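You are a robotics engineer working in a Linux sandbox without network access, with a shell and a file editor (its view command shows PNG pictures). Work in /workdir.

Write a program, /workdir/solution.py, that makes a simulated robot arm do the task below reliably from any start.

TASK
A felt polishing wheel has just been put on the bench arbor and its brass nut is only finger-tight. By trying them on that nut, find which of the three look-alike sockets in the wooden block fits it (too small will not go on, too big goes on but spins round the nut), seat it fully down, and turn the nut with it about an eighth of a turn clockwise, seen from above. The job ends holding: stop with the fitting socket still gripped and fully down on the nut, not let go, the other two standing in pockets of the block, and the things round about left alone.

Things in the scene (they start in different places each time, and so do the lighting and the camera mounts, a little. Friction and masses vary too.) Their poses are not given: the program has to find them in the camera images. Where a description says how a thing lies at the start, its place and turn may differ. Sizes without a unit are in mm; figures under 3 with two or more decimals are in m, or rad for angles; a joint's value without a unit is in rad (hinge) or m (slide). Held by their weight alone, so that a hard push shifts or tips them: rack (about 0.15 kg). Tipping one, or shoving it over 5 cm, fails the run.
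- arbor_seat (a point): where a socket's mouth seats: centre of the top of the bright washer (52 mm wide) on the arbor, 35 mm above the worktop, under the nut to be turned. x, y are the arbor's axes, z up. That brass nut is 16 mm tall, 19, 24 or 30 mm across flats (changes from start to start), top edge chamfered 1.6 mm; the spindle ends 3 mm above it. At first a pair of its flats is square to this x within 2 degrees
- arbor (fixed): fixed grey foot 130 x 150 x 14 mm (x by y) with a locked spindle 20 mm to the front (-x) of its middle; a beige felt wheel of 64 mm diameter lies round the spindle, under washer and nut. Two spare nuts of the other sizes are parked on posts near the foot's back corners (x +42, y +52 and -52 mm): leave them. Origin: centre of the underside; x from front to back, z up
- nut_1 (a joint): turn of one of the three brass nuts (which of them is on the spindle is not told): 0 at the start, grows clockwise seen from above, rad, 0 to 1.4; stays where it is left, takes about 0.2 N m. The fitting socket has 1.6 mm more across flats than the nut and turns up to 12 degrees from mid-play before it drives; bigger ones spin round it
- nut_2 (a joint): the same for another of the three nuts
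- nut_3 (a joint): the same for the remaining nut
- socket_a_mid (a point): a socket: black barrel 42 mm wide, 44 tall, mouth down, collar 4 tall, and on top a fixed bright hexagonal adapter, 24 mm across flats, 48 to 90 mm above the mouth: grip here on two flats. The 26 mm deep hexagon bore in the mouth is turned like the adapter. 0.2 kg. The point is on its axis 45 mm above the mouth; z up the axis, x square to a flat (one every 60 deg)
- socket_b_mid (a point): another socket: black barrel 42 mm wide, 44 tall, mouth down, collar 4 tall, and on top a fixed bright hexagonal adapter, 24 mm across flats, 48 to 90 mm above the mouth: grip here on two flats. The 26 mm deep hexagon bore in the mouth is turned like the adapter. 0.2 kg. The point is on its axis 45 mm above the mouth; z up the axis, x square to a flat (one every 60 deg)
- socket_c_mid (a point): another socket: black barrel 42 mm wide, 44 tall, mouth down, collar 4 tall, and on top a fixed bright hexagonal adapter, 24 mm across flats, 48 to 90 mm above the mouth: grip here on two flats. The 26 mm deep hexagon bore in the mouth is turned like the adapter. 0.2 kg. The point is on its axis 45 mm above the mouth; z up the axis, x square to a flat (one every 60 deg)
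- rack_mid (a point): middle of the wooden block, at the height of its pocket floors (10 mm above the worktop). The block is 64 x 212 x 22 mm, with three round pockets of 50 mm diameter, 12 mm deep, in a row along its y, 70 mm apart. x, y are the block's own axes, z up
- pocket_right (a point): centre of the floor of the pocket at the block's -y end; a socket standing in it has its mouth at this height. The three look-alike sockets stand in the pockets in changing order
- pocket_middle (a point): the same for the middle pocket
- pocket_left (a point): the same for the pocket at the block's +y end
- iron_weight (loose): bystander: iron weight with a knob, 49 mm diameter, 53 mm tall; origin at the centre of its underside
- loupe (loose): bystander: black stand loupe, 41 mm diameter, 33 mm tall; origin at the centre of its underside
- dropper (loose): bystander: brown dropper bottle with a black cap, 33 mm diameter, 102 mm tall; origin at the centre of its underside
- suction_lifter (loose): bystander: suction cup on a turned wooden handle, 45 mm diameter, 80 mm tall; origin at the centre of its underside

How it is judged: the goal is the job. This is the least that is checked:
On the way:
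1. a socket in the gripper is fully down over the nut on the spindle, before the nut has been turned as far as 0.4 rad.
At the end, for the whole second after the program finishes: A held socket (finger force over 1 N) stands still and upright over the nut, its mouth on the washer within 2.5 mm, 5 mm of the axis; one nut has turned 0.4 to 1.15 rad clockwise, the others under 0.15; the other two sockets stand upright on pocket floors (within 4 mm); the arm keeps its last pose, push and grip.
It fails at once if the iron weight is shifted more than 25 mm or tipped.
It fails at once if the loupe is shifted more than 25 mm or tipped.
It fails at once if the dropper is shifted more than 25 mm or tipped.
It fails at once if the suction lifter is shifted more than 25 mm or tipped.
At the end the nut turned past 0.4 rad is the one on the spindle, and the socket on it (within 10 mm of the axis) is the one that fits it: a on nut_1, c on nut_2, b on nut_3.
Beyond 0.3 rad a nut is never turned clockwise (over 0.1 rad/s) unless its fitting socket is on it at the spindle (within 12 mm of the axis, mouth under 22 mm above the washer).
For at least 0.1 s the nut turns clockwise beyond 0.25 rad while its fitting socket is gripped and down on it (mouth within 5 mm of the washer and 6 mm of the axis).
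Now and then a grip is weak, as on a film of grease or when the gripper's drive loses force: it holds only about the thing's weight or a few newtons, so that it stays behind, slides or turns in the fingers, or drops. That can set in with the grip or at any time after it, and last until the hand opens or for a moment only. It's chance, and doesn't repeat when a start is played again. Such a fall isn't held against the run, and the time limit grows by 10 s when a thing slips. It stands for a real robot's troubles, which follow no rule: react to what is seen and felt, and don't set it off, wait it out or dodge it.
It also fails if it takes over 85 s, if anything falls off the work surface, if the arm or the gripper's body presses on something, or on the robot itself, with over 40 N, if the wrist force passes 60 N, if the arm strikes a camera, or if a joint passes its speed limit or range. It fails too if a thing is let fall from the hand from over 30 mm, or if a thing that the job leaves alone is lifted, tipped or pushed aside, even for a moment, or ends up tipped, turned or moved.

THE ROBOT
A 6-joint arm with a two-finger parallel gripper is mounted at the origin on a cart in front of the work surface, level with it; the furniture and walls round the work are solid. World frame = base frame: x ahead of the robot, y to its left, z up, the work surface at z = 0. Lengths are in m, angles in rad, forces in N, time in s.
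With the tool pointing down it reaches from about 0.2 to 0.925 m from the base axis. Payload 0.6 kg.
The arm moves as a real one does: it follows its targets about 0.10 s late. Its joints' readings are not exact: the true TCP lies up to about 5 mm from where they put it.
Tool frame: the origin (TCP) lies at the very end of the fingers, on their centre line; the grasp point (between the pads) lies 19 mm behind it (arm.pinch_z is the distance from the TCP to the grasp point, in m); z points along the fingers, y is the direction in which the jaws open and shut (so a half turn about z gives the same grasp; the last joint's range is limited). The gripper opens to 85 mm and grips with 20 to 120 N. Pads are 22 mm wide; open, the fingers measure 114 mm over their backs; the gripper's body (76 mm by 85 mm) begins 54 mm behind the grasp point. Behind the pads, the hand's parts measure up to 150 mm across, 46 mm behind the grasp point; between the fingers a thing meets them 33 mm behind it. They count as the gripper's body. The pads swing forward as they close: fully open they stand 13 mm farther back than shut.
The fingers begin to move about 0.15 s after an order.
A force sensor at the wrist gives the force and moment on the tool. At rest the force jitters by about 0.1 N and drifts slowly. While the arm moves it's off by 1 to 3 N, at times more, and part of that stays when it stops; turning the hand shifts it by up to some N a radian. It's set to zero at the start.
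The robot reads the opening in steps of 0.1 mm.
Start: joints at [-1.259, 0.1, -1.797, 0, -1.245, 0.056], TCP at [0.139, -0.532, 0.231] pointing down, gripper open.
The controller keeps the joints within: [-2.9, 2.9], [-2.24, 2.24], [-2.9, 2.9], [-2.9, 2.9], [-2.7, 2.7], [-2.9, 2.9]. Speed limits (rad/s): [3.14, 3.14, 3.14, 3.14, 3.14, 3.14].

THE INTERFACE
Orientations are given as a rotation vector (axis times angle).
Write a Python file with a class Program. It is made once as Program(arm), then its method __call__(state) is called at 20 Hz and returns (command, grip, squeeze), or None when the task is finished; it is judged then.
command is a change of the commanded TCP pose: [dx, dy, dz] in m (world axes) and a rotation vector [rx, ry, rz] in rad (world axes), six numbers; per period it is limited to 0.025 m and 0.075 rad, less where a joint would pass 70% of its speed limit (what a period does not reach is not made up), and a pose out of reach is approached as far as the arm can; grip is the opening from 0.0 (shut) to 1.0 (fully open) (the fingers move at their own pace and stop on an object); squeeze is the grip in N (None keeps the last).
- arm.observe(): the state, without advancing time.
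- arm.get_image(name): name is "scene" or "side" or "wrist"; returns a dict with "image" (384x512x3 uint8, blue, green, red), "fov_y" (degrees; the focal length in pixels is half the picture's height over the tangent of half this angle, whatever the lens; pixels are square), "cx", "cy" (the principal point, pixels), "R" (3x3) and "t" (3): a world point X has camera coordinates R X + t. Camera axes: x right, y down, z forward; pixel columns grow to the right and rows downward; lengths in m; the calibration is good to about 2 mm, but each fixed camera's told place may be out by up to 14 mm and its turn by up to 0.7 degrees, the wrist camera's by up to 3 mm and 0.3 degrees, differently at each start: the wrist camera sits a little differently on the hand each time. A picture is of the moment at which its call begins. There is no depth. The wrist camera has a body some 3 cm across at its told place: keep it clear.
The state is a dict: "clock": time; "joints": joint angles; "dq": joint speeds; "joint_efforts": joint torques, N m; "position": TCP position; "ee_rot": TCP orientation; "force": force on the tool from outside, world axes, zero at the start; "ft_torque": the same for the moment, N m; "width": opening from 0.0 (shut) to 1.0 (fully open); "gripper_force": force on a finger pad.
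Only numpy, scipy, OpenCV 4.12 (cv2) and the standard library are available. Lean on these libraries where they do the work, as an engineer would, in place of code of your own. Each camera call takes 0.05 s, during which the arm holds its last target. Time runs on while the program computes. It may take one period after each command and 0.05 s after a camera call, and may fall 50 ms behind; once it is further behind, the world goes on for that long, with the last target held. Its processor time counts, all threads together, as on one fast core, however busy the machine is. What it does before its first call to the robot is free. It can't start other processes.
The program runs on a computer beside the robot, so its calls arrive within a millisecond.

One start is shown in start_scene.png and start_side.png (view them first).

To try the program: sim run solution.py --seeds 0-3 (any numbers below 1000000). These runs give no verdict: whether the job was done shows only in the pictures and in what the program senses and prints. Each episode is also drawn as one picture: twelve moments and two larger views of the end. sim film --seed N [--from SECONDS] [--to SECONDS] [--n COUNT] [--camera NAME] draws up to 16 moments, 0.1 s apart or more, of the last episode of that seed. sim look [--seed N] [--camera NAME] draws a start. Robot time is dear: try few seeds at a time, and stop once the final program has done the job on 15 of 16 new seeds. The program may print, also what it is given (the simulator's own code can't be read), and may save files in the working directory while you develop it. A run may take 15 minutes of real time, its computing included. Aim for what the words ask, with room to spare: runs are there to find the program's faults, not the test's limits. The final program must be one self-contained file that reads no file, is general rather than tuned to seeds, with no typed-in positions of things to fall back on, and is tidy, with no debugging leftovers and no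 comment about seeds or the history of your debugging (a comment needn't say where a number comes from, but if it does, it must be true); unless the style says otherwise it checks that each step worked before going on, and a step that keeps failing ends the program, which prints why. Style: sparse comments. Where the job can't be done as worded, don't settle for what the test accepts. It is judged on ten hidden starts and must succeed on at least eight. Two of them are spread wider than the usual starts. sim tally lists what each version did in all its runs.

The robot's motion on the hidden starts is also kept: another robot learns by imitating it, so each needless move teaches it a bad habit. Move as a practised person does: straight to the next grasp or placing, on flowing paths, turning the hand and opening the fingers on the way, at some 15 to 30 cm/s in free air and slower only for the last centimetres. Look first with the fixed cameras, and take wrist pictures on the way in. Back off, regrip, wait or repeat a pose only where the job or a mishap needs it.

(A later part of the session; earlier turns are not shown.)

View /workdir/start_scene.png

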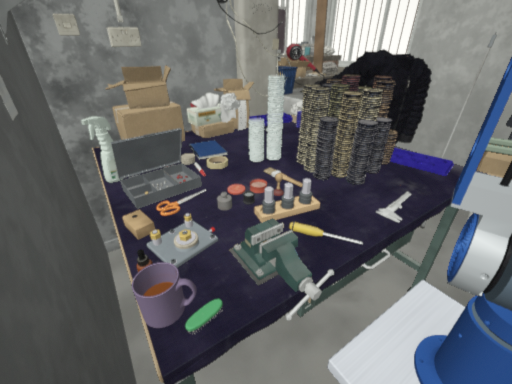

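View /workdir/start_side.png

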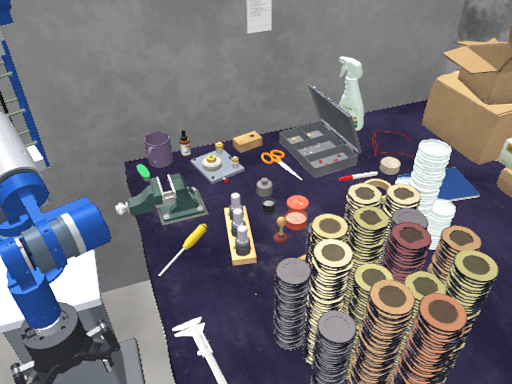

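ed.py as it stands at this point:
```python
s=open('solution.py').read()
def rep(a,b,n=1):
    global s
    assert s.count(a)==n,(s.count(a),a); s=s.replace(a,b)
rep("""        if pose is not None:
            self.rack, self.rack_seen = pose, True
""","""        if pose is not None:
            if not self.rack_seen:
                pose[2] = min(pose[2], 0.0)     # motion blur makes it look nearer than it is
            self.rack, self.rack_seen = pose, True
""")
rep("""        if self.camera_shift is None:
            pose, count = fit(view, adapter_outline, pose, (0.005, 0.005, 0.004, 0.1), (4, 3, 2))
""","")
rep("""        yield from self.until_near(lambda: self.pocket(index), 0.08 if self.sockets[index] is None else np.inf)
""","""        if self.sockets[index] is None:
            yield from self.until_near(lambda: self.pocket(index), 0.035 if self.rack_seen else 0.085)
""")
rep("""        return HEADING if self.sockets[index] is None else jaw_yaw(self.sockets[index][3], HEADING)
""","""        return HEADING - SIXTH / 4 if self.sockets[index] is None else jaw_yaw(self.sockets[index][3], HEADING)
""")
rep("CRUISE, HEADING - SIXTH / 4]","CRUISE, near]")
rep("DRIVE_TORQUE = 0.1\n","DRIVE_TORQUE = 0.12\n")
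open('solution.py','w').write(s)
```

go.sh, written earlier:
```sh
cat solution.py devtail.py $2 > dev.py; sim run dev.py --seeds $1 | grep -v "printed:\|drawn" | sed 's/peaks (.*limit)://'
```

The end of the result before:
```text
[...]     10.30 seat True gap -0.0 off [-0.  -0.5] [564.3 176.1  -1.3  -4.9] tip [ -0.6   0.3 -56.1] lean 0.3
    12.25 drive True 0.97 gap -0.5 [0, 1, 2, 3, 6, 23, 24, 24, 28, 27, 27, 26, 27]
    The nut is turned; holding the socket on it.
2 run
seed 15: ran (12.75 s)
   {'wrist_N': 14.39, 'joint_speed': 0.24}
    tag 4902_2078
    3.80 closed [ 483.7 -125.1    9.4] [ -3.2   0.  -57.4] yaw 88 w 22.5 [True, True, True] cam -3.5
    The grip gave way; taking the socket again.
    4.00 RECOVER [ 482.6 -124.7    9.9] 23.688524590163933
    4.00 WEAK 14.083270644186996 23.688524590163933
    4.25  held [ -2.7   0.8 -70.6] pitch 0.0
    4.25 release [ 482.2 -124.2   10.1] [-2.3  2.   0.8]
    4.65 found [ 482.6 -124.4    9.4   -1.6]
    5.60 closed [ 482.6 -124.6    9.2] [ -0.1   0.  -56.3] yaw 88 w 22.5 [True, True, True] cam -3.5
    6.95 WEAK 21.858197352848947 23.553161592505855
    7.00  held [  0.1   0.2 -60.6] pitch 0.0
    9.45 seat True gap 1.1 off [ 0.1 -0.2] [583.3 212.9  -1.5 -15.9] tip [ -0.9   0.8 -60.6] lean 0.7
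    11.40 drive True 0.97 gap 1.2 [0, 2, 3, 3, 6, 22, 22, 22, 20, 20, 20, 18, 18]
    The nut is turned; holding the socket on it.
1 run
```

```bash
cd /workdir; sed -n '1,45p;165,900p' solution.py; awk 'length>120' solution.py; python3 -m pyflakes solution.py 2>&1 | head
```

```text
"""Try the three sockets on the arbor nut and give it an eighth of a turn with the one that fits.

Poses are (x, y, z, yaw). The fixed cameras give rough places, the wrist camera refines them on the
way in and measures the socket in the fingers, and depth and wrist torque tell whether it fits.
"""
from typing import NamedTuple

import cv2
import numpy as np
from scipy import ndimage
from scipy.optimize import least_squares
from scipy.spatial.transform import Rotation

MM = 0.001
DT = 0.05
SIXTH = np.pi / 3
FLIP = np.diag([1.0, -1.0, -1.0])

POCKET_YS = (0.070, 0.0, -0.070)
POCKET_FLOOR = 0.010
WASHER_TOP = 0.035
NUT_HEIGHT = 0.016
FOOT_TOP = 0.014
RACK_TOP = 0.022
NUT_TURN = np.pi / 4
USUAL_PLAY = np.radians(11)
MOST_PLAY = np.radians(19)  # with the nut's own misalignment and the give in the grip
BARREL_RADIUS = 0.021
SOCKET_HEIGHT = 0.090
ADAPTER_FLATS = 0.024
ADAPTER_CHAMFER = 0.0015

STROKE = 0.085
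OPENING = 0.55
SQUEEZE = 80.0
GRIP_HEIGHT = 0.056         # fingertips above the socket's mouth
CRUISE = 0.125              # clears the standing sockets
HEADING = np.radians(80)    # the wrist camera leads on the way from the block to the arbor
SENSOR_LEVER = 0.28         # wrist sensor to the socket's mouth
DRIVE_TORQUE = 0.12


class Failure(Exception):
    """The job cannot go on."""


def plateau(score, depth):
    return np.array(ndimage.center_of_mass(np.maximum(score - score.max() + depth, 0)))


def grid_pose(score, index, centre, cell, yaws):
    offset = cell * (np.array(index[1:]) - (np.array(score.shape[1:]) - 1) / 2)
    return np.r_[centre[:2] + offset, centre[2], np.interp(index[0], np.arange(len(yaws)), yaws)]


def search(view, pattern, guess, span, cell, turns):
    yaws = guess[3] + np.radians(turns)
    score = match(view, pattern, guess, span, cell, yaws)
    return grid_pose(score, plateau(score, 0.04 * abs(score.max()) + 1e-6), guess, cell, yaws), score.max()


def survey(views, pattern):
    """Rough pose of a pattern anywhere in front of the robot, agreed between the fixed cameras."""
    centre, cell, yaws = np.array([0.55, 0.0, 0.0]), 0.005, np.radians(np.arange(-54, 55, 6))
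    scores = [match(view, pattern, centre, (0.25, 0.48), cell, yaws) for view in views]
    total = sum(ndimage.maximum_filter(s, (3, 7, 7)) + 0.1 * s for s in scores)
    peak = np.unravel_index(total.argmax(), total.shape)
    window = tuple(slice(max(p - n, 0), p + n + 1) for p, n in zip(peak, (2, 4, 4)))
    index = np.mean([plateau(s[window], 0.15) for s in scores], 0) + [w.start for w in window]
    return grid_pose(total, index, centre, cell, yaws), total.max()


class Outline(NamedTuple):
    """Edges of a thing as seen from an eye in its own frame."""
    colour: str                 # the map that is higher inside
    least_step: float
    glare: float                # pixels by which the picture widens the thing
    points: np.ndarray
    directions: np.ndarray      # anticlockwise
    inner: np.ndarray = None    # a chamfer's other edge, which the light may pick out instead


def rack_outline(eye):
    points, directions = rectangle(-0.032, 0.032, 0.106, RACK_TOP)
    facing = (np.cross(directions, [0, 0, 1.0]) * (eye - points)).sum(1) > 0
    points[facing, 2] = 0
    return Outline("yellow", 0.06, 0.9, points, directions)


def foot_outline(eye):
    return Outline("light", 0.08, 0.25, *rectangle(-0.044, 0.084, 0.074, FOOT_TOP))


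def near_arc(radius, z, eye, half_angle, count):
    angles = np.arctan2(eye[1], eye[0]) + np.linspace(-half_angle, half_angle, count)
    return ring(radius, z, angles), ring(1, 0, angles + np.pi / 2)


def adapter_outline(eye):
    """The hexagonal top and the near side of the collar."""
    top, top_directions = hexagon(ADAPTER_FLATS, SOCKET_HEIGHT - ADAPTER_CHAMFER, 6)
    inner = top + ADAPTER_CHAMFER * (np.cross([0, 0, 1.0], top_directions) + [0, 0, 1.0])
    collar, collar_directions = near_arc(0.0142, 0.048, eye, 0.8, 12)
    return Outline("white", 0.04, 0.25, np.vstack([top, collar]), np.vstack([top_directions, collar_directions]),
                   np.vstack([inner, collar]))


def held_outline(eye):
    """The same without the part that the finger nearer the camera hides."""
    whole = adapter_outline(eye)
    shows = (whole.points[:, 0] > -0.005) | (whole.points[:, 1] < -0.007)
    return whole._replace(points=whole.points[shows], directions=whole.directions[shows], inner=whole.inner[shows])


def mouth_outline(eye):
    return Outline("dark", 0.15, -0.25, *near_arc(BARREL_RADIUS, 0, eye, 1.2, 24))


def find_edges(view, outline_from, pose, reach):
    """The strongest step within reach pixels across the outline, at each of its points that has one."""
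    outline = outline_from((view.eye - pose[:3]) @ rz(pose[3]))
    pixels = view.project(place(outline.points, pose))
    along = view.project(place(outline.points + MM * outline.directions, pose)) - pixels
    normals = along[:, ::-1] * [-1, 1] / np.linalg.norm(along, axis=1, keepdims=True)
    offsets = np.arange(-reach - 1.5, reach + 1.6, 0.5)
    rays = pixels[:, None] + offsets[:, None] * normals[:, None]
    profile = sample(view.maps[outline.colour], rays)
    step = profile[:, :-4] - profile[:, 4:]
    best = step[:, 1:-1].argmax(1) + 1
    a, b, c = (step[np.arange(len(step)), best + k] for k in (-1, 0, 1))
    shift = offsets[best + 2] + 0.25 * (a - c) / np.minimum(a - 2 * b + c, -1e-6) - outline.glare
    good = (sample(view.clear, rays).min(1) > 0.99) & (b > outline.least_step) & (b >= a) & (b >= c)
    points = np.stack([outline.points] if outline.inner is None else [outline.points, outline.inner])
    return points[:, good], (pixels + shift[:, None] * normals)[good], normals[good]


def fit(view, outline, guess, slack, reaches):
    """Fit a pose to the picture's edges, keeping coordinates without slack. Also counts the points that match."""
    pose, slack, change = guess, np.asarray(slack), np.zeros(4)
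    for reach in reaches:
        points, pixels, normals = find_edges(view, outline, pose, reach)
        if len(pixels) < 8:
            return guess, 0

        def gaps(change):
            each = ((view.project(place(points, guess + change * slack)) - pixels) * normals).sum(2)
            return np.choose(np.abs(each).argmin(0), each)

        def misfit(change):
            gap, scale = gaps(change), 0.25 * reach
            return np.r_[np.sign(gap) * scale * np.sqrt(np.log1p((gap / scale) ** 2)), 0.5 * change]
        change = least_squares(misfit, change, method="lm", xtol=1e-3, ftol=1e-3).x
        pose = guess + change * slack
    return pose, int((np.abs(gaps(change)) < 0.8).sum())


def best_fit(fits):
    return max(fits, key=lambda found: found[1])


def find_block(view, pattern, outline, guess, rough, rise):
    """The pose of the rack or the arbor's foot, or None."""
    if rough:
        guess, _ = search(view, pattern, guess, 0.034, 0.002, np.arange(-10, 11, 2))
    pose, count = fit(view, outline, guess, (0.006, 0.006, 0.003 if rough else rise, 0.05), (11, 6, 3, 2))
    return pose if count >= (32 if rough else 22) and abs(pose[2]) < 0.014 else None


def find_adapter(view, guess, span):
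    """The pose of a socket of unknown yaw that stands at the guess's height, and how many points match."""
    start, _ = search(view, adapter_pattern(), guess, span, MM, np.arange(-30, 30, 10))
    fits = []
    for turn in np.radians([0, -20, 20]):
        fits.append(fit(view, adapter_outline, start + [0, 0, 0, turn], (0.005, 0.005, 0, 0.3), (5, 3, 2)))
        if fits[-1][1] >= 38:
            break
    return best_fit(fits)


def follow_adapter(view, guess):
    """The pose of a socket that may have slid along the fingers, or None."""
    slack = (0.2 * MM, 0.2 * MM, 0.01, 0.01)
    pose, count = fit(view, held_outline, guess, slack, (5, 3, 2))
    if count < 24:
        start, _ = best_fit(search(view, adapter_pattern(), guess + [0, 0, slide, 0], MM, MM, (0,))
                            for slide in np.arange(-0.036, 0.014, 0.002))
        pose, count = best_fit([(pose, count), fit(view, held_outline, start, slack, (6, 3, 2))])
    return pose if count >= 16 else None


class Track:
    """A coordinate that follows a cubic from its present value and rate to a goal."""

    def __init__(self, value, speed, acceleration):
        self.speed, self.acceleration = speed, acceleration
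        self.set(value)

    def set(self, value):
        self.value = self.goal = value
        self.rate = self.end_rate = 0.0 * value
        self.left = 0.0

    def duration(self, change):
        size = np.linalg.norm(change)
        return max(1.5 * size / self.speed, np.sqrt(6 * size / self.acceleration))

    def aim(self, goal, duration=None, end_rate=0.0):
        self.left = self.duration(goal - self.value) if duration is None else duration
        self.goal, self.end_rate = goal, end_rate

    def correct(self, goal):
        if np.linalg.norm(goal - self.goal) > 1e-5:
            shortest = 1.3 * np.linalg.norm(goal - self.value) / self.speed
            self.left = max(self.left, self.duration(goal - self.goal), shortest)
            self.goal = goal

    def brake(self):
        duration = np.linalg.norm(self.rate) / self.acceleration
        self.aim(self.value + self.rate * duration / 2, duration)

    def step(self):
        if self.left <= DT:
            self.value, self.rate, self.left = self.goal, self.end_rate + 0.0 * self.goal, 0.0
            return
        mean = (self.goal - self.value) / self.left
        b = (3 * mean - 2 * self.rate - self.end_rate) / self.left
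        c = (self.rate + self.end_rate - 2 * mean) / self.left ** 2
        self.value = self.value + DT * (self.rate + DT * (b + DT * c))
        self.rate = self.rate + DT * (2 * b + 3 * DT * c)
        self.left -= DT


class Program:
    def __init__(self, arm):
        self.arm = arm
        self.script = self.job()
        self.scout = None           # picture-taking that runs alongside a move
        self.grip = OPENING
        self.held = False
        self.grip_width = 0.0
        self.tip = np.zeros(3)      # the steered point in the hand's frame: the TCP or the held socket's mouth
        self.top = np.zeros(3)      # the held socket's top in the hand's frame
        self.camera_shift = None    # the wrist camera's true offset along the jaws
        self.rack = self.arbor = None
        self.rack_seen = self.arbor_seen = False
        self.sockets = [None] * len(POCKET_YS)
        self.rest = None            # the last state known to be free of contact
        self.lifted_from = None     # height of the mouth before a lift that is not yet checked
        self.turn_end = None        # hand yaw at which a turn that has begun is complete
        self.driving = False

    def __call__(self, state):
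        self.read(state)
        try:
            return next(self.script, None)
        except Failure as failure:
            print("Stopped:", failure)
            return None

    # Sensing

    def read(self, state):
        self.state = state
        self.hand = Rotation.from_rotvec(state["ee_rot"]).as_matrix() @ FLIP
        self.hand_yaw = np.arctan2(self.hand[1, 0], self.hand[0, 0])
        self.width = state["width"] * STROKE

    def where(self):
        return self.state["position"] + self.hand @ self.tip

    def distance(self, pose):
        return np.linalg.norm(self.where()[:2] - pose[:2])

    def pocket(self, index):
        return np.r_[place([0, POCKET_YS[index], POCKET_FLOOR], self.rack), 0.0]

    def in_pocket(self, point, index):
        offset = point[:3] - self.pocket(index)[:3]
        return np.linalg.norm(offset[:2]) < 8 * MM and abs(offset[2]) < 7 * MM

    def gap(self):
        return self.where()[2] - self.arbor[2] - WASHER_TOP

    def seated(self):
        return self.gap() < 5 * MM and self.distance(self.arbor) < 8 * MM

    def fingers_empty(self):
        return self.width < ADAPTER_FLATS - 5 * MM

    def grip_weak(self):
        return self.state["gripper_force"] < 0.5 * SQUEEZE or self.width > self.grip_width + 1.2 * MM

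    def check_grip(self):
        """With the socket resting on something, ask for a fresh grip if this one has given way."""
        if self.grip_weak() or abs(self.tip[2] + GRIP_HEIGHT) > 0.012:
            raise Slip

    def picture(self):
        self.read(self.arm.observe())
        return View(self.arm.get_image("wrist"), self.hand[:, 1] * (self.camera_shift or 0.0))

    def look(self, mouth_shows=True):
        """A wrist picture with the hand masked out. A held socket is measured from it first."""
        view = self.picture()
        if self.held:
            self.measure_held(view, mouth_shows)
        self.hide_hand(view)
        return view

    def hide_hand(self, view):
        if self.held:
            around = np.arange(12) * SIXTH / 2
            view.hide(self.where() + np.vstack([ring(BARREL_RADIUS + 2 * MM, z, around) for z in (0, 0.08)]))
        for side in (1, -1):
            inner = side * (self.width / 2 - MM)
            finger = box((-0.013, 0.013), (inner, inner + side * 0.017), (0, 0.05))
            linkage = box((-0.02, 0.02), (inner, side * 0.075), (0.035, 0.08))
            for part in (finger, linkage):
                view.hide(self.state["position"] + part @ self.hand.T)

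    def measure_held(self, view, mouth_shows):
        origin, up = self.state["position"], np.array([0, 0, SOCKET_HEIGHT])
        pose = follow_adapter(view, np.r_[origin + self.hand @ self.top - up, self.hand_yaw + np.pi / 2])
        if pose is None:
            if self.lifted_from is not None:
                raise Slip
            return
        top = (pose[:3] + up - origin) @ self.hand
        tip, self.top = self.tip + top - self.top, top
        if mouth_shows:
            mouth, count = fit(view, mouth_outline, np.r_[origin + self.hand @ tip, 0], (0.01, 0.01, 0, 0), (14, 4, 2))
            if count >= 18:
                tip = (mouth[:3] - origin) @ self.hand
                lean = np.arctan2(top[0] - tip[0], top[2] - tip[2])
                self.pitch.correct(-lean if abs(lean) > np.radians(2) else 0.0)
        self.steer_by(tip)

    def see_rack(self, view):
        pose = find_block(view, rack_pattern(), rack_outline, self.rack, not self.rack_seen, 0.0)
        if pose is not None:
            if not self.rack_seen:
                pose[2] = min(pose[2], 0.0)     # motion blur makes it look nearer than it is
            self.rack, self.rack_seen = pose, True

    def see_arbor(self, view):
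        pose = find_block(view, arbor_pattern(), foot_outline, self.arbor, not self.arbor_seen, 0.002)
        if pose is not None:
            self.arbor, self.arbor_seen = pose, True

    def supports(self, point):
        """Heights at which a socket could stand at this place."""
        x, y, _ = (point[:3] - self.rack[:3]) @ rz(self.rack[3])
        if min(np.hypot(x, y - pocket) for pocket in POCKET_YS) < 0.008:
            return [self.rack[2] + POCKET_FLOOR]
< truncated lines 355-413 >
...entry, cruise=CRUISE, end_rate=0.0):
        """Arc over to target(): sideways only above leave, and arriving over it before sinking past entry."""
        self.scout = scout
        if self.z.value < cruise and (self.held or self.distance(target()) > 0.01):
            self.z.aim(cruise)
            while self.z.value < min(leave, cruise - MM):
                yield from self.tick()
        goal = target()
        duration = max(self.xy.duration(goal[:2] - self.xy.value), self.yaw.duration(goal[3] - self.yaw.value))
        self.xy.aim(goal[:2], duration)
        self.yaw.aim(goal[3], duration)
        if self.z.value > cruise:
            self.z.aim(cruise, max(duration, self.z.duration(cruise - self.z.value)))
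        sinking, free_force = False, 0.0
        while not sinking or self.z.left:
            goal = target()
            self.xy.correct(goal[:2])
            self.yaw.correct(goal[3])
            if sinking:
                self.z.correct(goal[2])
                if self.state["force"][2] - free_force > 12:
                    self.z.set(self.where()[2])
                    break
            elif known():
                if self.held:
                    self.z.correct(cruise)
                drop = self.z.value - goal[2]
                share = np.clip((self.z.value - entry) / max(drop, MM), 0, 1)
                duration = self.z.duration(drop)
                time_to_entry = duration * (0.5 - np.sin(np.arcsin(1 - 2 * share) / 3))
                if max(self.xy.left, self.yaw.left) <= time_to_entry + 1e-6:
                    self.z.aim(goal[2], duration, end_rate)
                    sinking, free_force = True, self.state["force"][2]
            if self.state["force"][2] - free_force < 4 or not sinking:
                self.rest = self.state
            yield from self.tick()
        self.scout = None

    def give_way(self):
        """Yield sideways to the load on the socket's mouth."""
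        moment = self.state["ft_torque"] - self.rest["ft_torque"]
        load = np.array([-moment[1], moment[0]]) / SENSOR_LEVER
        size = np.linalg.norm(load)
        if size > 1:
            self.xy.correct(self.xy.goal + load / size * min(size - 1, 6) * MM * DT)

    def press(self, lowest, lead=3.5 * MM, wiggle=0.0):
        """Sink until stopped. The arm is springy, so the command's lead over the hand bounds the push."""
        heights, yaw = [], self.yaw.goal
        while len(heights) < 100:
            heights.append(self.where()[2])
            wiggling = wiggle and len(heights) <= 30
            pushing = self.state["force"][2] - self.rest["force"][2] > 1.5 * lead / MM
            stalled = len(heights) > 3 and heights[-4] - heights[-1] < 0.5 * MM
            if wiggling:
                self.yaw.set(yaw + wiggle * np.sin(2 * np.pi * len(heights) / 30))
            elif stalled and (pushing or self.z.value <= lowest):
                break
            self.z.set(max(self.z.value - 1.5 * MM, heights[-1] - lead, lowest))
            self.give_way()
            yield from self.tick()
        self.z.set(self.where()[2] - 1.2 * MM)

    def close(self, index):
        self.grip = 0.0
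        for _ in range(20):
            before = self.width
            yield from self.tick()
            if self.state["gripper_force"] > 0.5 * SQUEEZE and abs(self.width - before) < 0.5 * MM:
                break
        else:
            raise Slip
        view, guess = self.picture(), np.r_[self.sockets[index][:3], self.hand_yaw + np.pi / 2]
        pose, count = fit(view, held_outline, guess, (0.005, 0.005, 0.003, 0.1), (14, 5, 3, 2))
        if abs(self.width - ADAPTER_FLATS) > 3 * MM or count < 14:
            raise Slip
        tip = (pose[:3] - self.state["position"]) @ self.hand
        if self.camera_shift is None:
            # The pads centre the socket, so any sideways offset seen is the camera's own.
            self.camera_shift, tip[1] = -tip[1], 0.0
            view.eye += self.hand[:, 1] * self.camera_shift
            self.rack[2] = pose[2] - POCKET_FLOOR
        self.held, self.grip_width, self.top = True, self.width, tip + [0, 0, SOCKET_HEIGHT]
        self.steer_by(tip)
        if self.in_pocket(pose, index):
            self.hide_hand(view)
            self.see_rack(view)

    def release(self):
        self.held, self.grip, self.lifted_from = False, OPENING, None
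        self.steer_by(np.zeros(3))
        for _ in range(30):
            if self.width > ADAPTER_FLATS + 5 * MM:
                self.pitch.aim(0.0)
                return
            yield from self.tick()
        raise Failure("the fingers do not open")

    # Scouts: they take wrist pictures on the way and improve the target of a move

    def until_near(self, pose, within):
        """A held socket is measured again after a dip in the grip."""
        dipped = False
        while self.distance(pose()) > within:
            weak = self.held and self.grip_weak()
            if dipped and not weak:
                self.look()
            dipped = weak
            yield

    def scout_socket(self, index, again):
        if self.sockets[index] is None:
            yield from self.until_near(lambda: self.pocket(index), 0.035 if self.rack_seen else 0.085)
        for _ in range(10):
            if self.sockets[index] is not None:
                break
            view = self.look()
            self.see_rack(view)
            for k in sorted(range(len(POCKET_YS)), key=lambda k: k != index):
                if self.rack_seen and self.sockets[k] is None:
                    pose, count = find_adapter(view, self.pocket(k), 0.006)
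                    self.sockets[k] = pose if count >= 20 else None
                yield
        else:
            raise Failure("no socket is seen in its pocket")
        socket = self.sockets[index]
        while self.distance(socket) > 0.008 or self.where()[2] > socket[2] + SOCKET_HEIGHT + 0.04:
            yield
        view = self.look()
        if not again:
            self.see_rack(view)
            socket[2] = self.pocket(index)[2]
        pose, count = find_adapter(view, socket, 0.009)
        if count >= 28:
            self.sockets[index] = pose

    def scout_arbor(self):
        yield from self.until_near(lambda: self.arbor, 0.07)
        for _ in range(10):
            self.see_arbor(self.look())
            if self.arbor_seen:
                break
            yield from range(3)
        else:
            raise Failure("the arbor is not seen from above")
        while self.where()[2] > 0.095 or self.distance(self.arbor) > 0.008:
            yield
        self.see_arbor(self.look())

    def scout_pocket(self, index):
        yield from self.until_near(lambda: self.pocket(index), 0.015)
        self.see_rack(self.look())

    def checking_lift(self, scout):
        """Make sure that the socket comes along with the hand, then go on with the scout."""
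        start, tip, self.lifted_from = self.state["position"][2], self.tip, self.where()[2]
        while self.state["position"][2] < start + 0.008:
            if self.grip_weak():
                raise Slip
            yield
        self.look(mouth_shows=False)
        if tip[2] - self.tip[2] > 4 * MM or self.grip_weak():
            raise Slip
        self.lifted_from = None
        yield from scout

    # Steps of the job

    def grasp_yaw(self, index):
        return HEADING - SIXTH / 4 if self.sockets[index] is None else jaw_yaw(self.sockets[index][3], HEADING)

    def pick(self, index, again):
        """Grip a socket: in its pocket, or again wherever it was found after a slip."""
        near = self.yaw.value if again else self.grasp_yaw(index)

        def target():
            socket = self.sockets[index]
            if socket is None:
                return np.r_[self.pocket(index)[:2], CRUISE, near]
            return np.r_[socket[:3] + [0, 0, GRIP_HEIGHT], jaw_yaw(socket[3], near)]
        top = SOCKET_HEIGHT + (self.sockets[index] if again else self.pocket(index))[2]
        cruise = max(top + 0.025, min(self.z.value, 0.17))
        scout = self.scout_socket(index, again) if self.z.value > top or not again else None
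        yield from self.travel(target, scout, lambda: self.sockets[index] is not None, top - 0.003, top + 0.008, cruise)
        yield from self.settle()
        yield from self.close(index)

    def seat(self, insist):
        """Carry the socket to the nut and push it on. Returns whether it went fully down."""
        if not self.seated():
            near = jaw_yaw(self.arbor[3], self.yaw.value)

            def target():
                above_nut = self.arbor[:3] + [0, 0, WASHER_TOP + NUT_HEIGHT + 0.005]
                return np.r_[above_nut, jaw_yaw(self.arbor[3], near)]
            yield from self.travel(target, self.checking_lift(self.scout_arbor()), lambda: self.arbor_seen,
                                   0.06, 0.085, end_rate=-0.02)
        for wiggle in (0.0, np.radians(10)):
            yield from self.press(self.arbor[2] + WASHER_TOP - 0.014, wiggle=wiggle)
            self.see_arbor(self.look())
            self.check_grip()
            if self.seated() or (self.gap() > NUT_HEIGHT - 5 * MM and not insist):
                break
        return self.seated()

    def drive(self):
        """Turn the seated socket clockwise. Returns whether it takes the nut along."""
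        if self.turn_end is None:
            self.turn_end = self.hand_yaw - USUAL_PLAY - NUT_TURN
        start, torques, deadline = self.hand_yaw, [], self.state["clock"] + 6
        self.yaw.aim(self.turn_end, max(0.6, 1.9 * (start - self.turn_end)))
        weak_for = 0
        while self.yaw.left or self.hand_yaw > self.turn_end + 0.02:
            weak_for = weak_for + 1 if self.grip_weak() else 0
            if weak_for > 2:
                raise Slip
            if start - self.hand_yaw > MOST_PLAY and not weak_for:
                torques.append(self.state["ft_torque"][2] - self.rest["ft_torque"][2])
            if len(torques) >= 3:
                self.driving = np.median(torques[-9:]) > DRIVE_TORQUE
                if not self.driving:
                    self.yaw.brake()
                    break
            if self.state["clock"] > deadline:
                raise Failure("the nut will not turn")
            self.give_way()
            yield from self.tick()
        self.see_arbor(self.look())
        self.check_grip()
        if self.driving and not self.seated():
            raise Slip
        self.turn_end = None
        return self.driving

    def put_back(self, index, following):
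        yaw = self.grasp_yaw(following)

        def target():
            return np.r_[self.pocket(index)[:3] + [0, 0, 0.003], yaw]
        for _ in range(3):
            yield from self.travel(target, self.checking_lift(self.scout_pocket(index)), lambda: True,
                                   max(self.z.value + 0.02, 0.07), 0.07, end_rate=-0.02)
            yield from self.press(target()[2] - 0.016, 2.5 * MM)
            self.see_rack(self.look(mouth_shows=False))
            if self.in_pocket(self.where(), index):
                self.sockets[index] = np.r_[self.where()[:2], self.pocket(index)[2], self.hand_yaw + np.pi / 2]
                yield from self.release()
                return
        raise Failure("the socket will not go back into its pocket")

    def recover(self, index):
        """After a slip: set the socket down if it still hangs in the fingers, let go and find where it stands."""
        self.scout, lost_at = None, self.where()
        self.held = self.held and not self.fingers_empty()
        for track in self.tracks:
            track.brake()
        if self.held and self.lifted_from is not None:
            floor, self.lifted_from = self.lifted_from, None
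            self.xy.aim(lost_at[:2])
            yield from self.settle(2)
            self.look(mouth_shows=False)
            if self.where()[2] > floor + 4 * MM:
                self.z.aim(floor + 4 * MM, end_rate=-0.02)
                yield from self.settle()
                yield from self.press(floor - 0.008, 2.5 * MM)
        yield from self.release()
        yield from self.settle(3)
        pose = self.find_stray(self.look(), index, lost_at, 0.012)
        for back in (0.02, 0.07, -0.03):
            if pose is not None:
                break
            self.z.aim(0.17)
            while self.z.value < 0.145:
                yield from self.tick()
            spot = lost_at[:2] - back * self.hand[:2, 0]
            span = [self.pocket(k)[1] for k in range(len(POCKET_YS))] + [self.arbor[1]]
            self.xy.aim(np.r_[spot[0], np.clip(spot[1], min(span), max(span))])
            yield from self.settle(2)
            pose = self.find_stray(self.look(), index, self.where() + 0.03 * self.hand[:, 0], 0.06)
        if pose is None:
            raise Failure("the socket slipped from the fingers and is not seen standing upright")
        self.sockets[index] = pose

    def try_socket(self, index, following, insist):
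        """Returns True with the nut turned, or False with the socket back in its pocket."""
        fits = None
        for slips in range(6):
            try:
                if slips:
                    yield from self.recover(index)
                    if fits is False and self.in_pocket(self.sockets[index], index):
                        return False
                yield from self.pick(index, slips > 0)
                if fits is None:
                    fits = bool((yield from self.seat(insist)) and (yield from self.drive()))
                if not fits:
                    yield from self.put_back(index, following)
                return fits
            except Slip:
                print("The grip gave way; taking the socket again.")
        raise Failure("the socket keeps slipping from the fingers")

    def job(self):
        start = np.array(self.state["position"])
        self.xy, self.z = Track(start[:2], 0.32, 1.2), Track(start[2], 0.25, 0.8)
        self.yaw, self.pitch = Track(self.hand_yaw, 1.4, 6.0), Track(0.0, 0.6, 3.0)
        self.tracks = (self.xy, self.z, self.yaw, self.pitch)
        self.sent_place, self.sent_turn = start, Rotation.from_matrix(self.hand)
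        views = [View(self.arm.get_image(name)) for name in ("scene", "side")]
        self.rack, rack_score = survey(views, rack_pattern())
        self.arbor, arbor_score = survey(views, arbor_pattern())
        if min(rack_score, arbor_score) < 1.3:
            raise Failure("the fixed cameras do not show the block and the arbor")
        order = sorted(range(len(POCKET_YS)), key=lambda k: np.linalg.norm(self.pocket(k)[:2] - self.arbor[:2]))
        queue = order + order
        for count, index in enumerate(queue):
            if (yield from self.try_socket(index, queue[(count + 1) % len(queue)], count >= len(order) - 1)):
                print("The nut is turned; holding the socket on it.")
                return
        raise Failure("none of the sockets drives the nut")
```

```bash
cd /workdir; cat > ed.py <<'E'
s=open('solution.py').read()
def rep(a,b,n=1):
    global s
    assert s.count(a)==n,(s.count(a),a); s=s.replace(a,b)
rep("            yield from range(3)\n","            yield from (None, None, None)\n")
rep("            span = [self.pocket(k)[1]","            clear_ys = [self.pocket(k)[1]")
rep("min(span), max(span))","min(clear_ys), max(clear_ys))")
rep('''"""The pose of the rack or the arbor's foot, or None."""''','''"""The pose of the rack or the arbor's foot, or None. Rise is the slack in a close guess's height."""''')
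rep("""                    fits = bool((yield from self.seat(insist)) and (yield from self.drive()))
                if not fits:
""","""                    goes_on = yield from self.seat(insist)
                    fits = goes_on and (yield from self.drive())
                    print(f"Socket {index + 1}", "fits." if fits else "spins." if goes_on else "does not go on.")
                if not fits:
""")
rep("if fits is False and self.in_pocket","if fits is not None and self.in_pocket")
rep('print("The grip gave way; taking the socket again.")','print("The grip gave way.")')
rep("        self.driving = False\n","        self.driving = False        # the nut's torque is felt\n")
open('solution.py','w').write(s)
E
python3 ed.py; sim run solution.py --seeds 100-115 | grep -v printed: | sed 's/peaks (.*limit)://'
```

```text
seed 100: ran (23.56 s, 0.06 s of it while the program computed)
   {'wrist_N': 17.19, 'joint_speed': 0.42}
    Socket 1 spins.
    Socket 2 fits.
    The nut is turned; holding the socket on it.
seed 101: ran (18.7 s, 0.05 s of it while the program computed)
   {'wrist_N': 16.93, 'joint_speed': 0.33}
    Socket 1 does not go on.
    Socket 2 fits.
    The nut is turned; holding the socket on it.
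seed 102: ran (19.22 s, 0.07 s of it while the program computed)
   {'wrist_N': 20.59, 'joint_speed': 0.3}
    Socket 1 does not go on.
    Socket 2 fits.
    The nut is turned; holding the socket on it.
seed 103: ran (10.77 s, 0.07 s of it while the program computed)
   {'wrist_N': 17.88, 'joint_speed': 0.37}
    Socket 1 fits.
    The nut is turned; holding the socket on it.
seed 104: ran (11.0 s, 0.05 s of it while the program computed)
   {'wrist_N': 17.6, 'joint_speed': 0.34}
    Socket 1 fits.
    The nut is turned; holding the socket on it.
seed 105: ran (20.18 s, 0.13 s of it while the program computed)
   {'wrist_N': 17.07, 'joint_speed': 0.5}
    Socket 1 spins.
    Socket 2 fits.
    The nut is turned; holding the socket on it.
seed 106: ran (11.82 s, 0.12 s of it while the program computed)
   {'wrist_N': 8.12, 'joint_speed': 0.25}
    Socket 1 fits.
    The nut is turned; holding the socket on it.
seed 107: ran (24.13 s, 0.08 s of it while the program computed)
   {'wrist_N': 17.0, 'joint_speed': 0.43}
    The grip gave way.
    The grip gave way.
    Socket 1 does not go on.
    Socket 2 fits.
    The nut is turned; holding the socket on it.
seed 108: ran (11.05 s)
   {'wrist_N': 19.59, 'joint_speed': 0.27}
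    Socket 1 fits.
    The nut is turned; holding the socket on it.
seed 109: ran (10.8 s)
   {'wrist_N': 19.01, 'joint_speed': 0.31}
    Socket 1 fits.
    The nut is turned; holding the socket on it.
seed 110: ran (27.55 s)
   {'wrist_N': 19.97, 'joint_speed': 0.37}
    Socket 1 does not go on.
    Socket 2 does not go on.
    Socket 3 fits.
    The nut is turned; holding the socket on it.
seed 111: ran (19.01 s, 0.11 s of it while the program computed)
   {'wrist_N': 16.61, 'joint_speed': 0.48}
    Socket 1 does not go on.
    Socket 2 fits.
    The nut is turned; holding the socket on it.
seed 112: ran (27.85 s)
   {'wrist_N': 18.33, 'joint_speed': 0.25}
    Socket 1 does not go on.
    Socket 2 does not go on.
    Socket 3 fits.
    The nut is turned; holding the socket on it.
seed 113: ran (10.7 s)
   {'wrist_N': 19.32, 'joint_speed': 0.3}
    Socket 1 fits.
    The nut is turned; holding the socket on it.
seed 114: ran (23.57 s, 0.07 s of it while the program computed)
   {'wrist_N': 18.06, 'joint_speed': 0.36}
    Socket 1 spins.
    The grip gave way.
    Socket 2 fits.
    The nut is turned; holding the socket on it.
seed 115: ran (10.6 s)
   {'wrist_N': 19.15, 'joint_speed': 0.24}
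    Socket 1 fits.
    The nut is turned; holding the socket on it.
seed 100 drawn, picture: /workdir/pics/film_84_100.png
seed 101 drawn, picture: /workdir/pics/film_84_101.png
seed 102 drawn, picture: /workdir/pics/film_84_102.png
seed 103 drawn, picture: /workdir/pics/film_84_103.png
seed 104 drawn, picture: /workdir/pics/film_84_104.png
seed 105 drawn, picture: /workdir/pics/film_84_105.png
seed 106 drawn, picture: /workdir/pics/film_84_106.png
seed 107 drawn, picture: /workdir/pics/film_84_107.png
seed 108 drawn, picture: /workdir/pics/film_84_108.png
seed 109 drawn, picture: /workdir/pics/film_84_109.png
seed 110 drawn, picture: /workdir/pics/film_84_110.png
seed 111 drawn, picture: /workdir/pics/film_84_111.png
seed 112 drawn, picture: /workdir/pics/film_84_112.png
seed 113 drawn, picture: /workdir/pics/film_84_113.png
seed 114 drawn, picture: /workdir/pics/film_84_114.png
seed 115 drawn, picture: /workdir/pics/film_84_115.png
16 run
```

```bash
cd /workdir; python3 - <<'E'
import cv2,numpy as np
T=[]
for k in range(100,116):
    im=cv2.imread('pics/film_84_%d.png'%k)[675:]
    a=cv2.resize(im[120:420,130:400],(180,200));b=cv2.resize(im[110:390,770:1010],(220,256))[:256]
    a=np.vstack([a,np.zeros((56,180,3),np.uint8)]);cv2.putText(a,str(k),(5,235),0,.8,(255,255,255),2);T.append(np.hstack([a,b]))
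cv2.imwrite('t.png',np.vstack([np.hstack(T[i:i+4]) for i in range(0,16,4)]))
E
cat > inj.py <<'E'

_Q=Program
class Program(_Q):
    def job(s):
        yield from super().job()
        s.z.aim(.125,1.6); yield from s.settle()
        s.xy.aim(s.xy.value-.07*s.hand[:2,0]); yield from s.settle(4)
        c=s.arm.get_image('wrist'); v=View(c,s.hand[:,1]*s.camera_shift); s.see_arbor(s.look())
        a=np.radians(np.arange(0,360,1.)); rr=np.arange(.0075,.021,.0002)
        P=np.stack([ring(r,.046,a) for r in rr]); y=sample(v.maps['yellow'],v.project(place(P,s.arbor)))
        R=(y>.15).sum(0); ph=np.angle((R*np.exp(6j*a)).sum())/6
        print('NUT TURNED (deg cw, mod 60)',np.degrees((np.pi/6-ph)%SIXTH),'radius',.0075+R.mean()*.0002)
E
sh go.sh 15-15 inj.py | grep "NUT\|seed\|Trace";  sh go.sh 6-7 inj.py | grep "NUT\|seed\|Trace"; sim tally | tail -12
```

View /workdir/t.png

```text
seed 15: ran (13.51 s, 0.11 s of it while the program computed)
    NUT TURNED (deg cw, mod 60) 39.5324838067307 radius 0.010335
seed 6: ran (13.0 s)
    NUT TURNED (deg cw, mod 60) 48.030848894687786 radius 0.01613611111111111
seed 7: ran (13.4 s, 0.05 s of it while the program computed)
    NUT TURNED (deg cw, mod 60) 48.03443738446224 radius 0.016307222222222223
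version 2, ex.py: 2 runs, on seeds 0-1; peak wrist force 1 N, highest fall 0 mm, largest shift of a thing to be left alone 0 mm
version 3, ex.py: 3 runs, on seeds 0-2; peak wrist force 14 N, highest fall 0 mm, largest shift of a thing to be left alone 0 mm
version 4, dev.py: 4 runs, on seeds 0-3; peak wrist force 17 N, highest fall 10 mm, largest shift of a thing to be left alone 10 mm
version 5, dev.py: 4 runs, on seeds 0-3; peak wrist force 2 N, highest fall 0 mm, largest shift of a thing to be left alone 0 mm
version 6, dev.py: 4 runs, on seeds 0-3; peak wrist force 20 N, highest fall 0 mm, largest shift of a thing to be left alone 0 mm
version 7, dev.py: 8 runs, on seeds 4-11; peak wrist force 65 N, highest fall 0 mm, largest shift of a thing to be left alone 0 mm
version 8, dev.py: 12 runs, on seeds 10-21; peak wrist force 19 N, highest fall 0 mm, largest shift of a thing to be left alone 0 mm
version 9, dev.py: 12 runs, on seeds 14-15,19,22-30; peak wrist force 18 N, highest fall 0 mm, largest shift of a thing to be left alone 0 mm
version 10, dev.py: 2 runs, on seeds 16-17; peak wrist force 19 N, highest fall 0 mm, largest shift of a thing to be left alone 0 mm
version 11, dev.py: 1 runs, on seeds 15; peak wrist force 14 N, highest fall 0 mm, largest shift of a thing to be left alone 0 mm
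version 12, solution.py as it stands: 16 runs, on seeds 100-115; peak wrist force 21 N, highest fall 0 mm, largest shift of a thing to be left alone 0 mm
version 13, dev.py: 3 runs, on seeds 6-7,15; peak wrist force 16 N, highest fall 0 mm, largest shift of a thing to be left alone 0 mm
```

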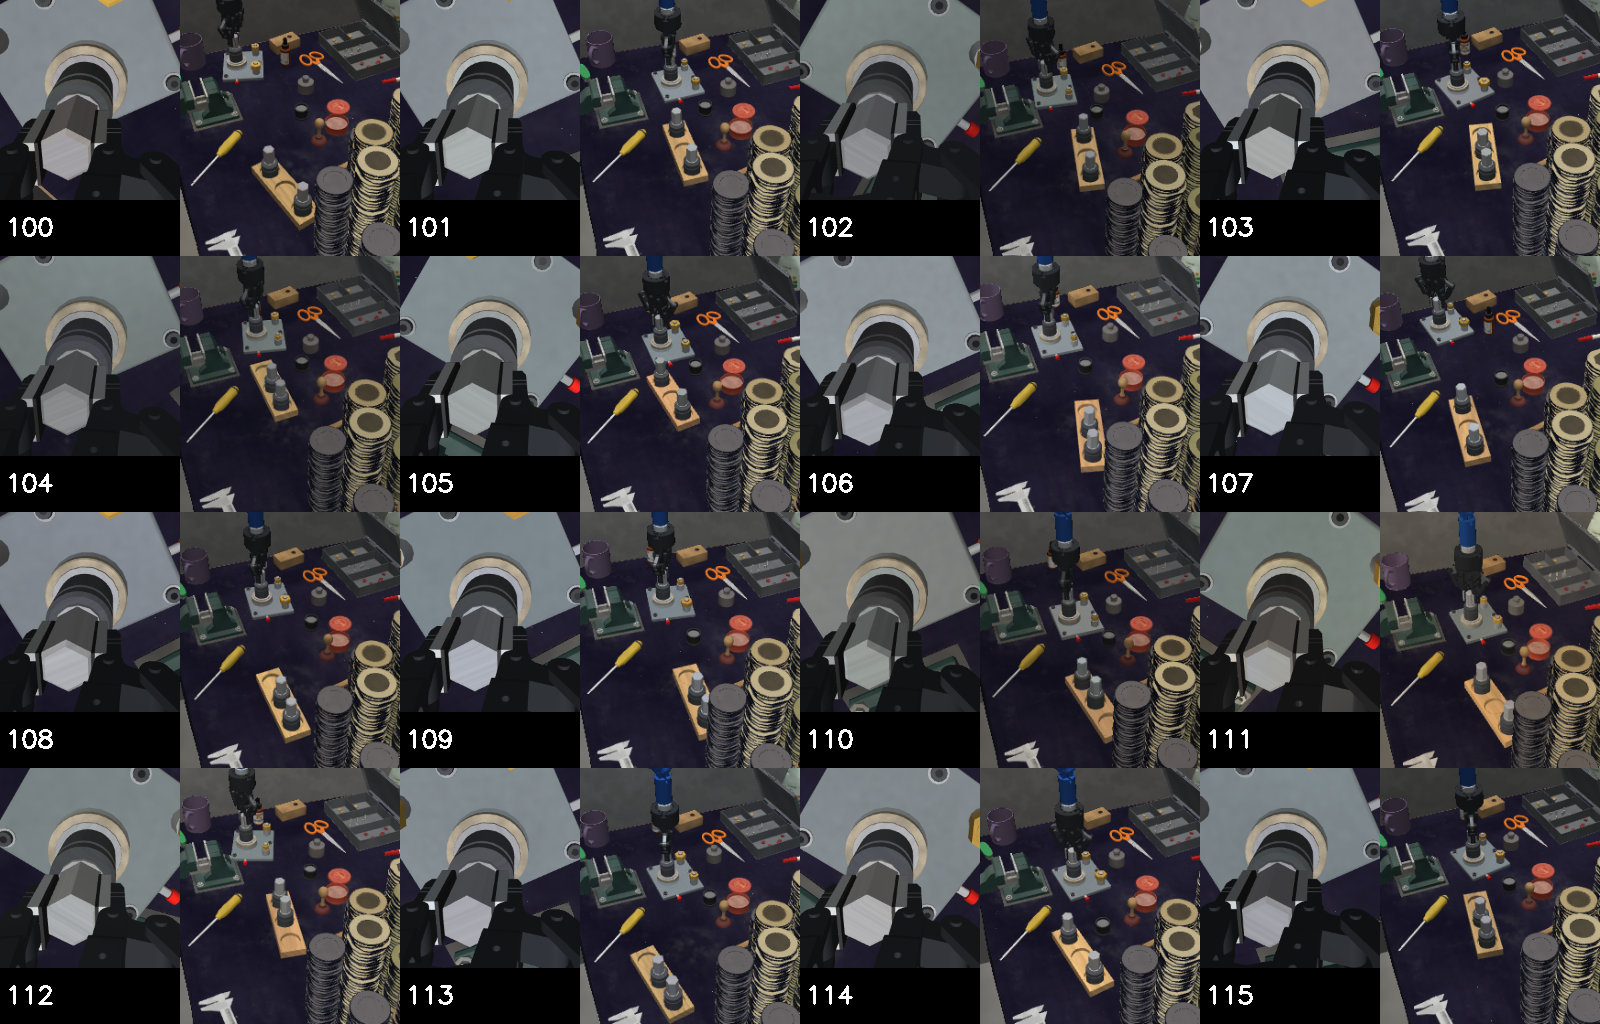

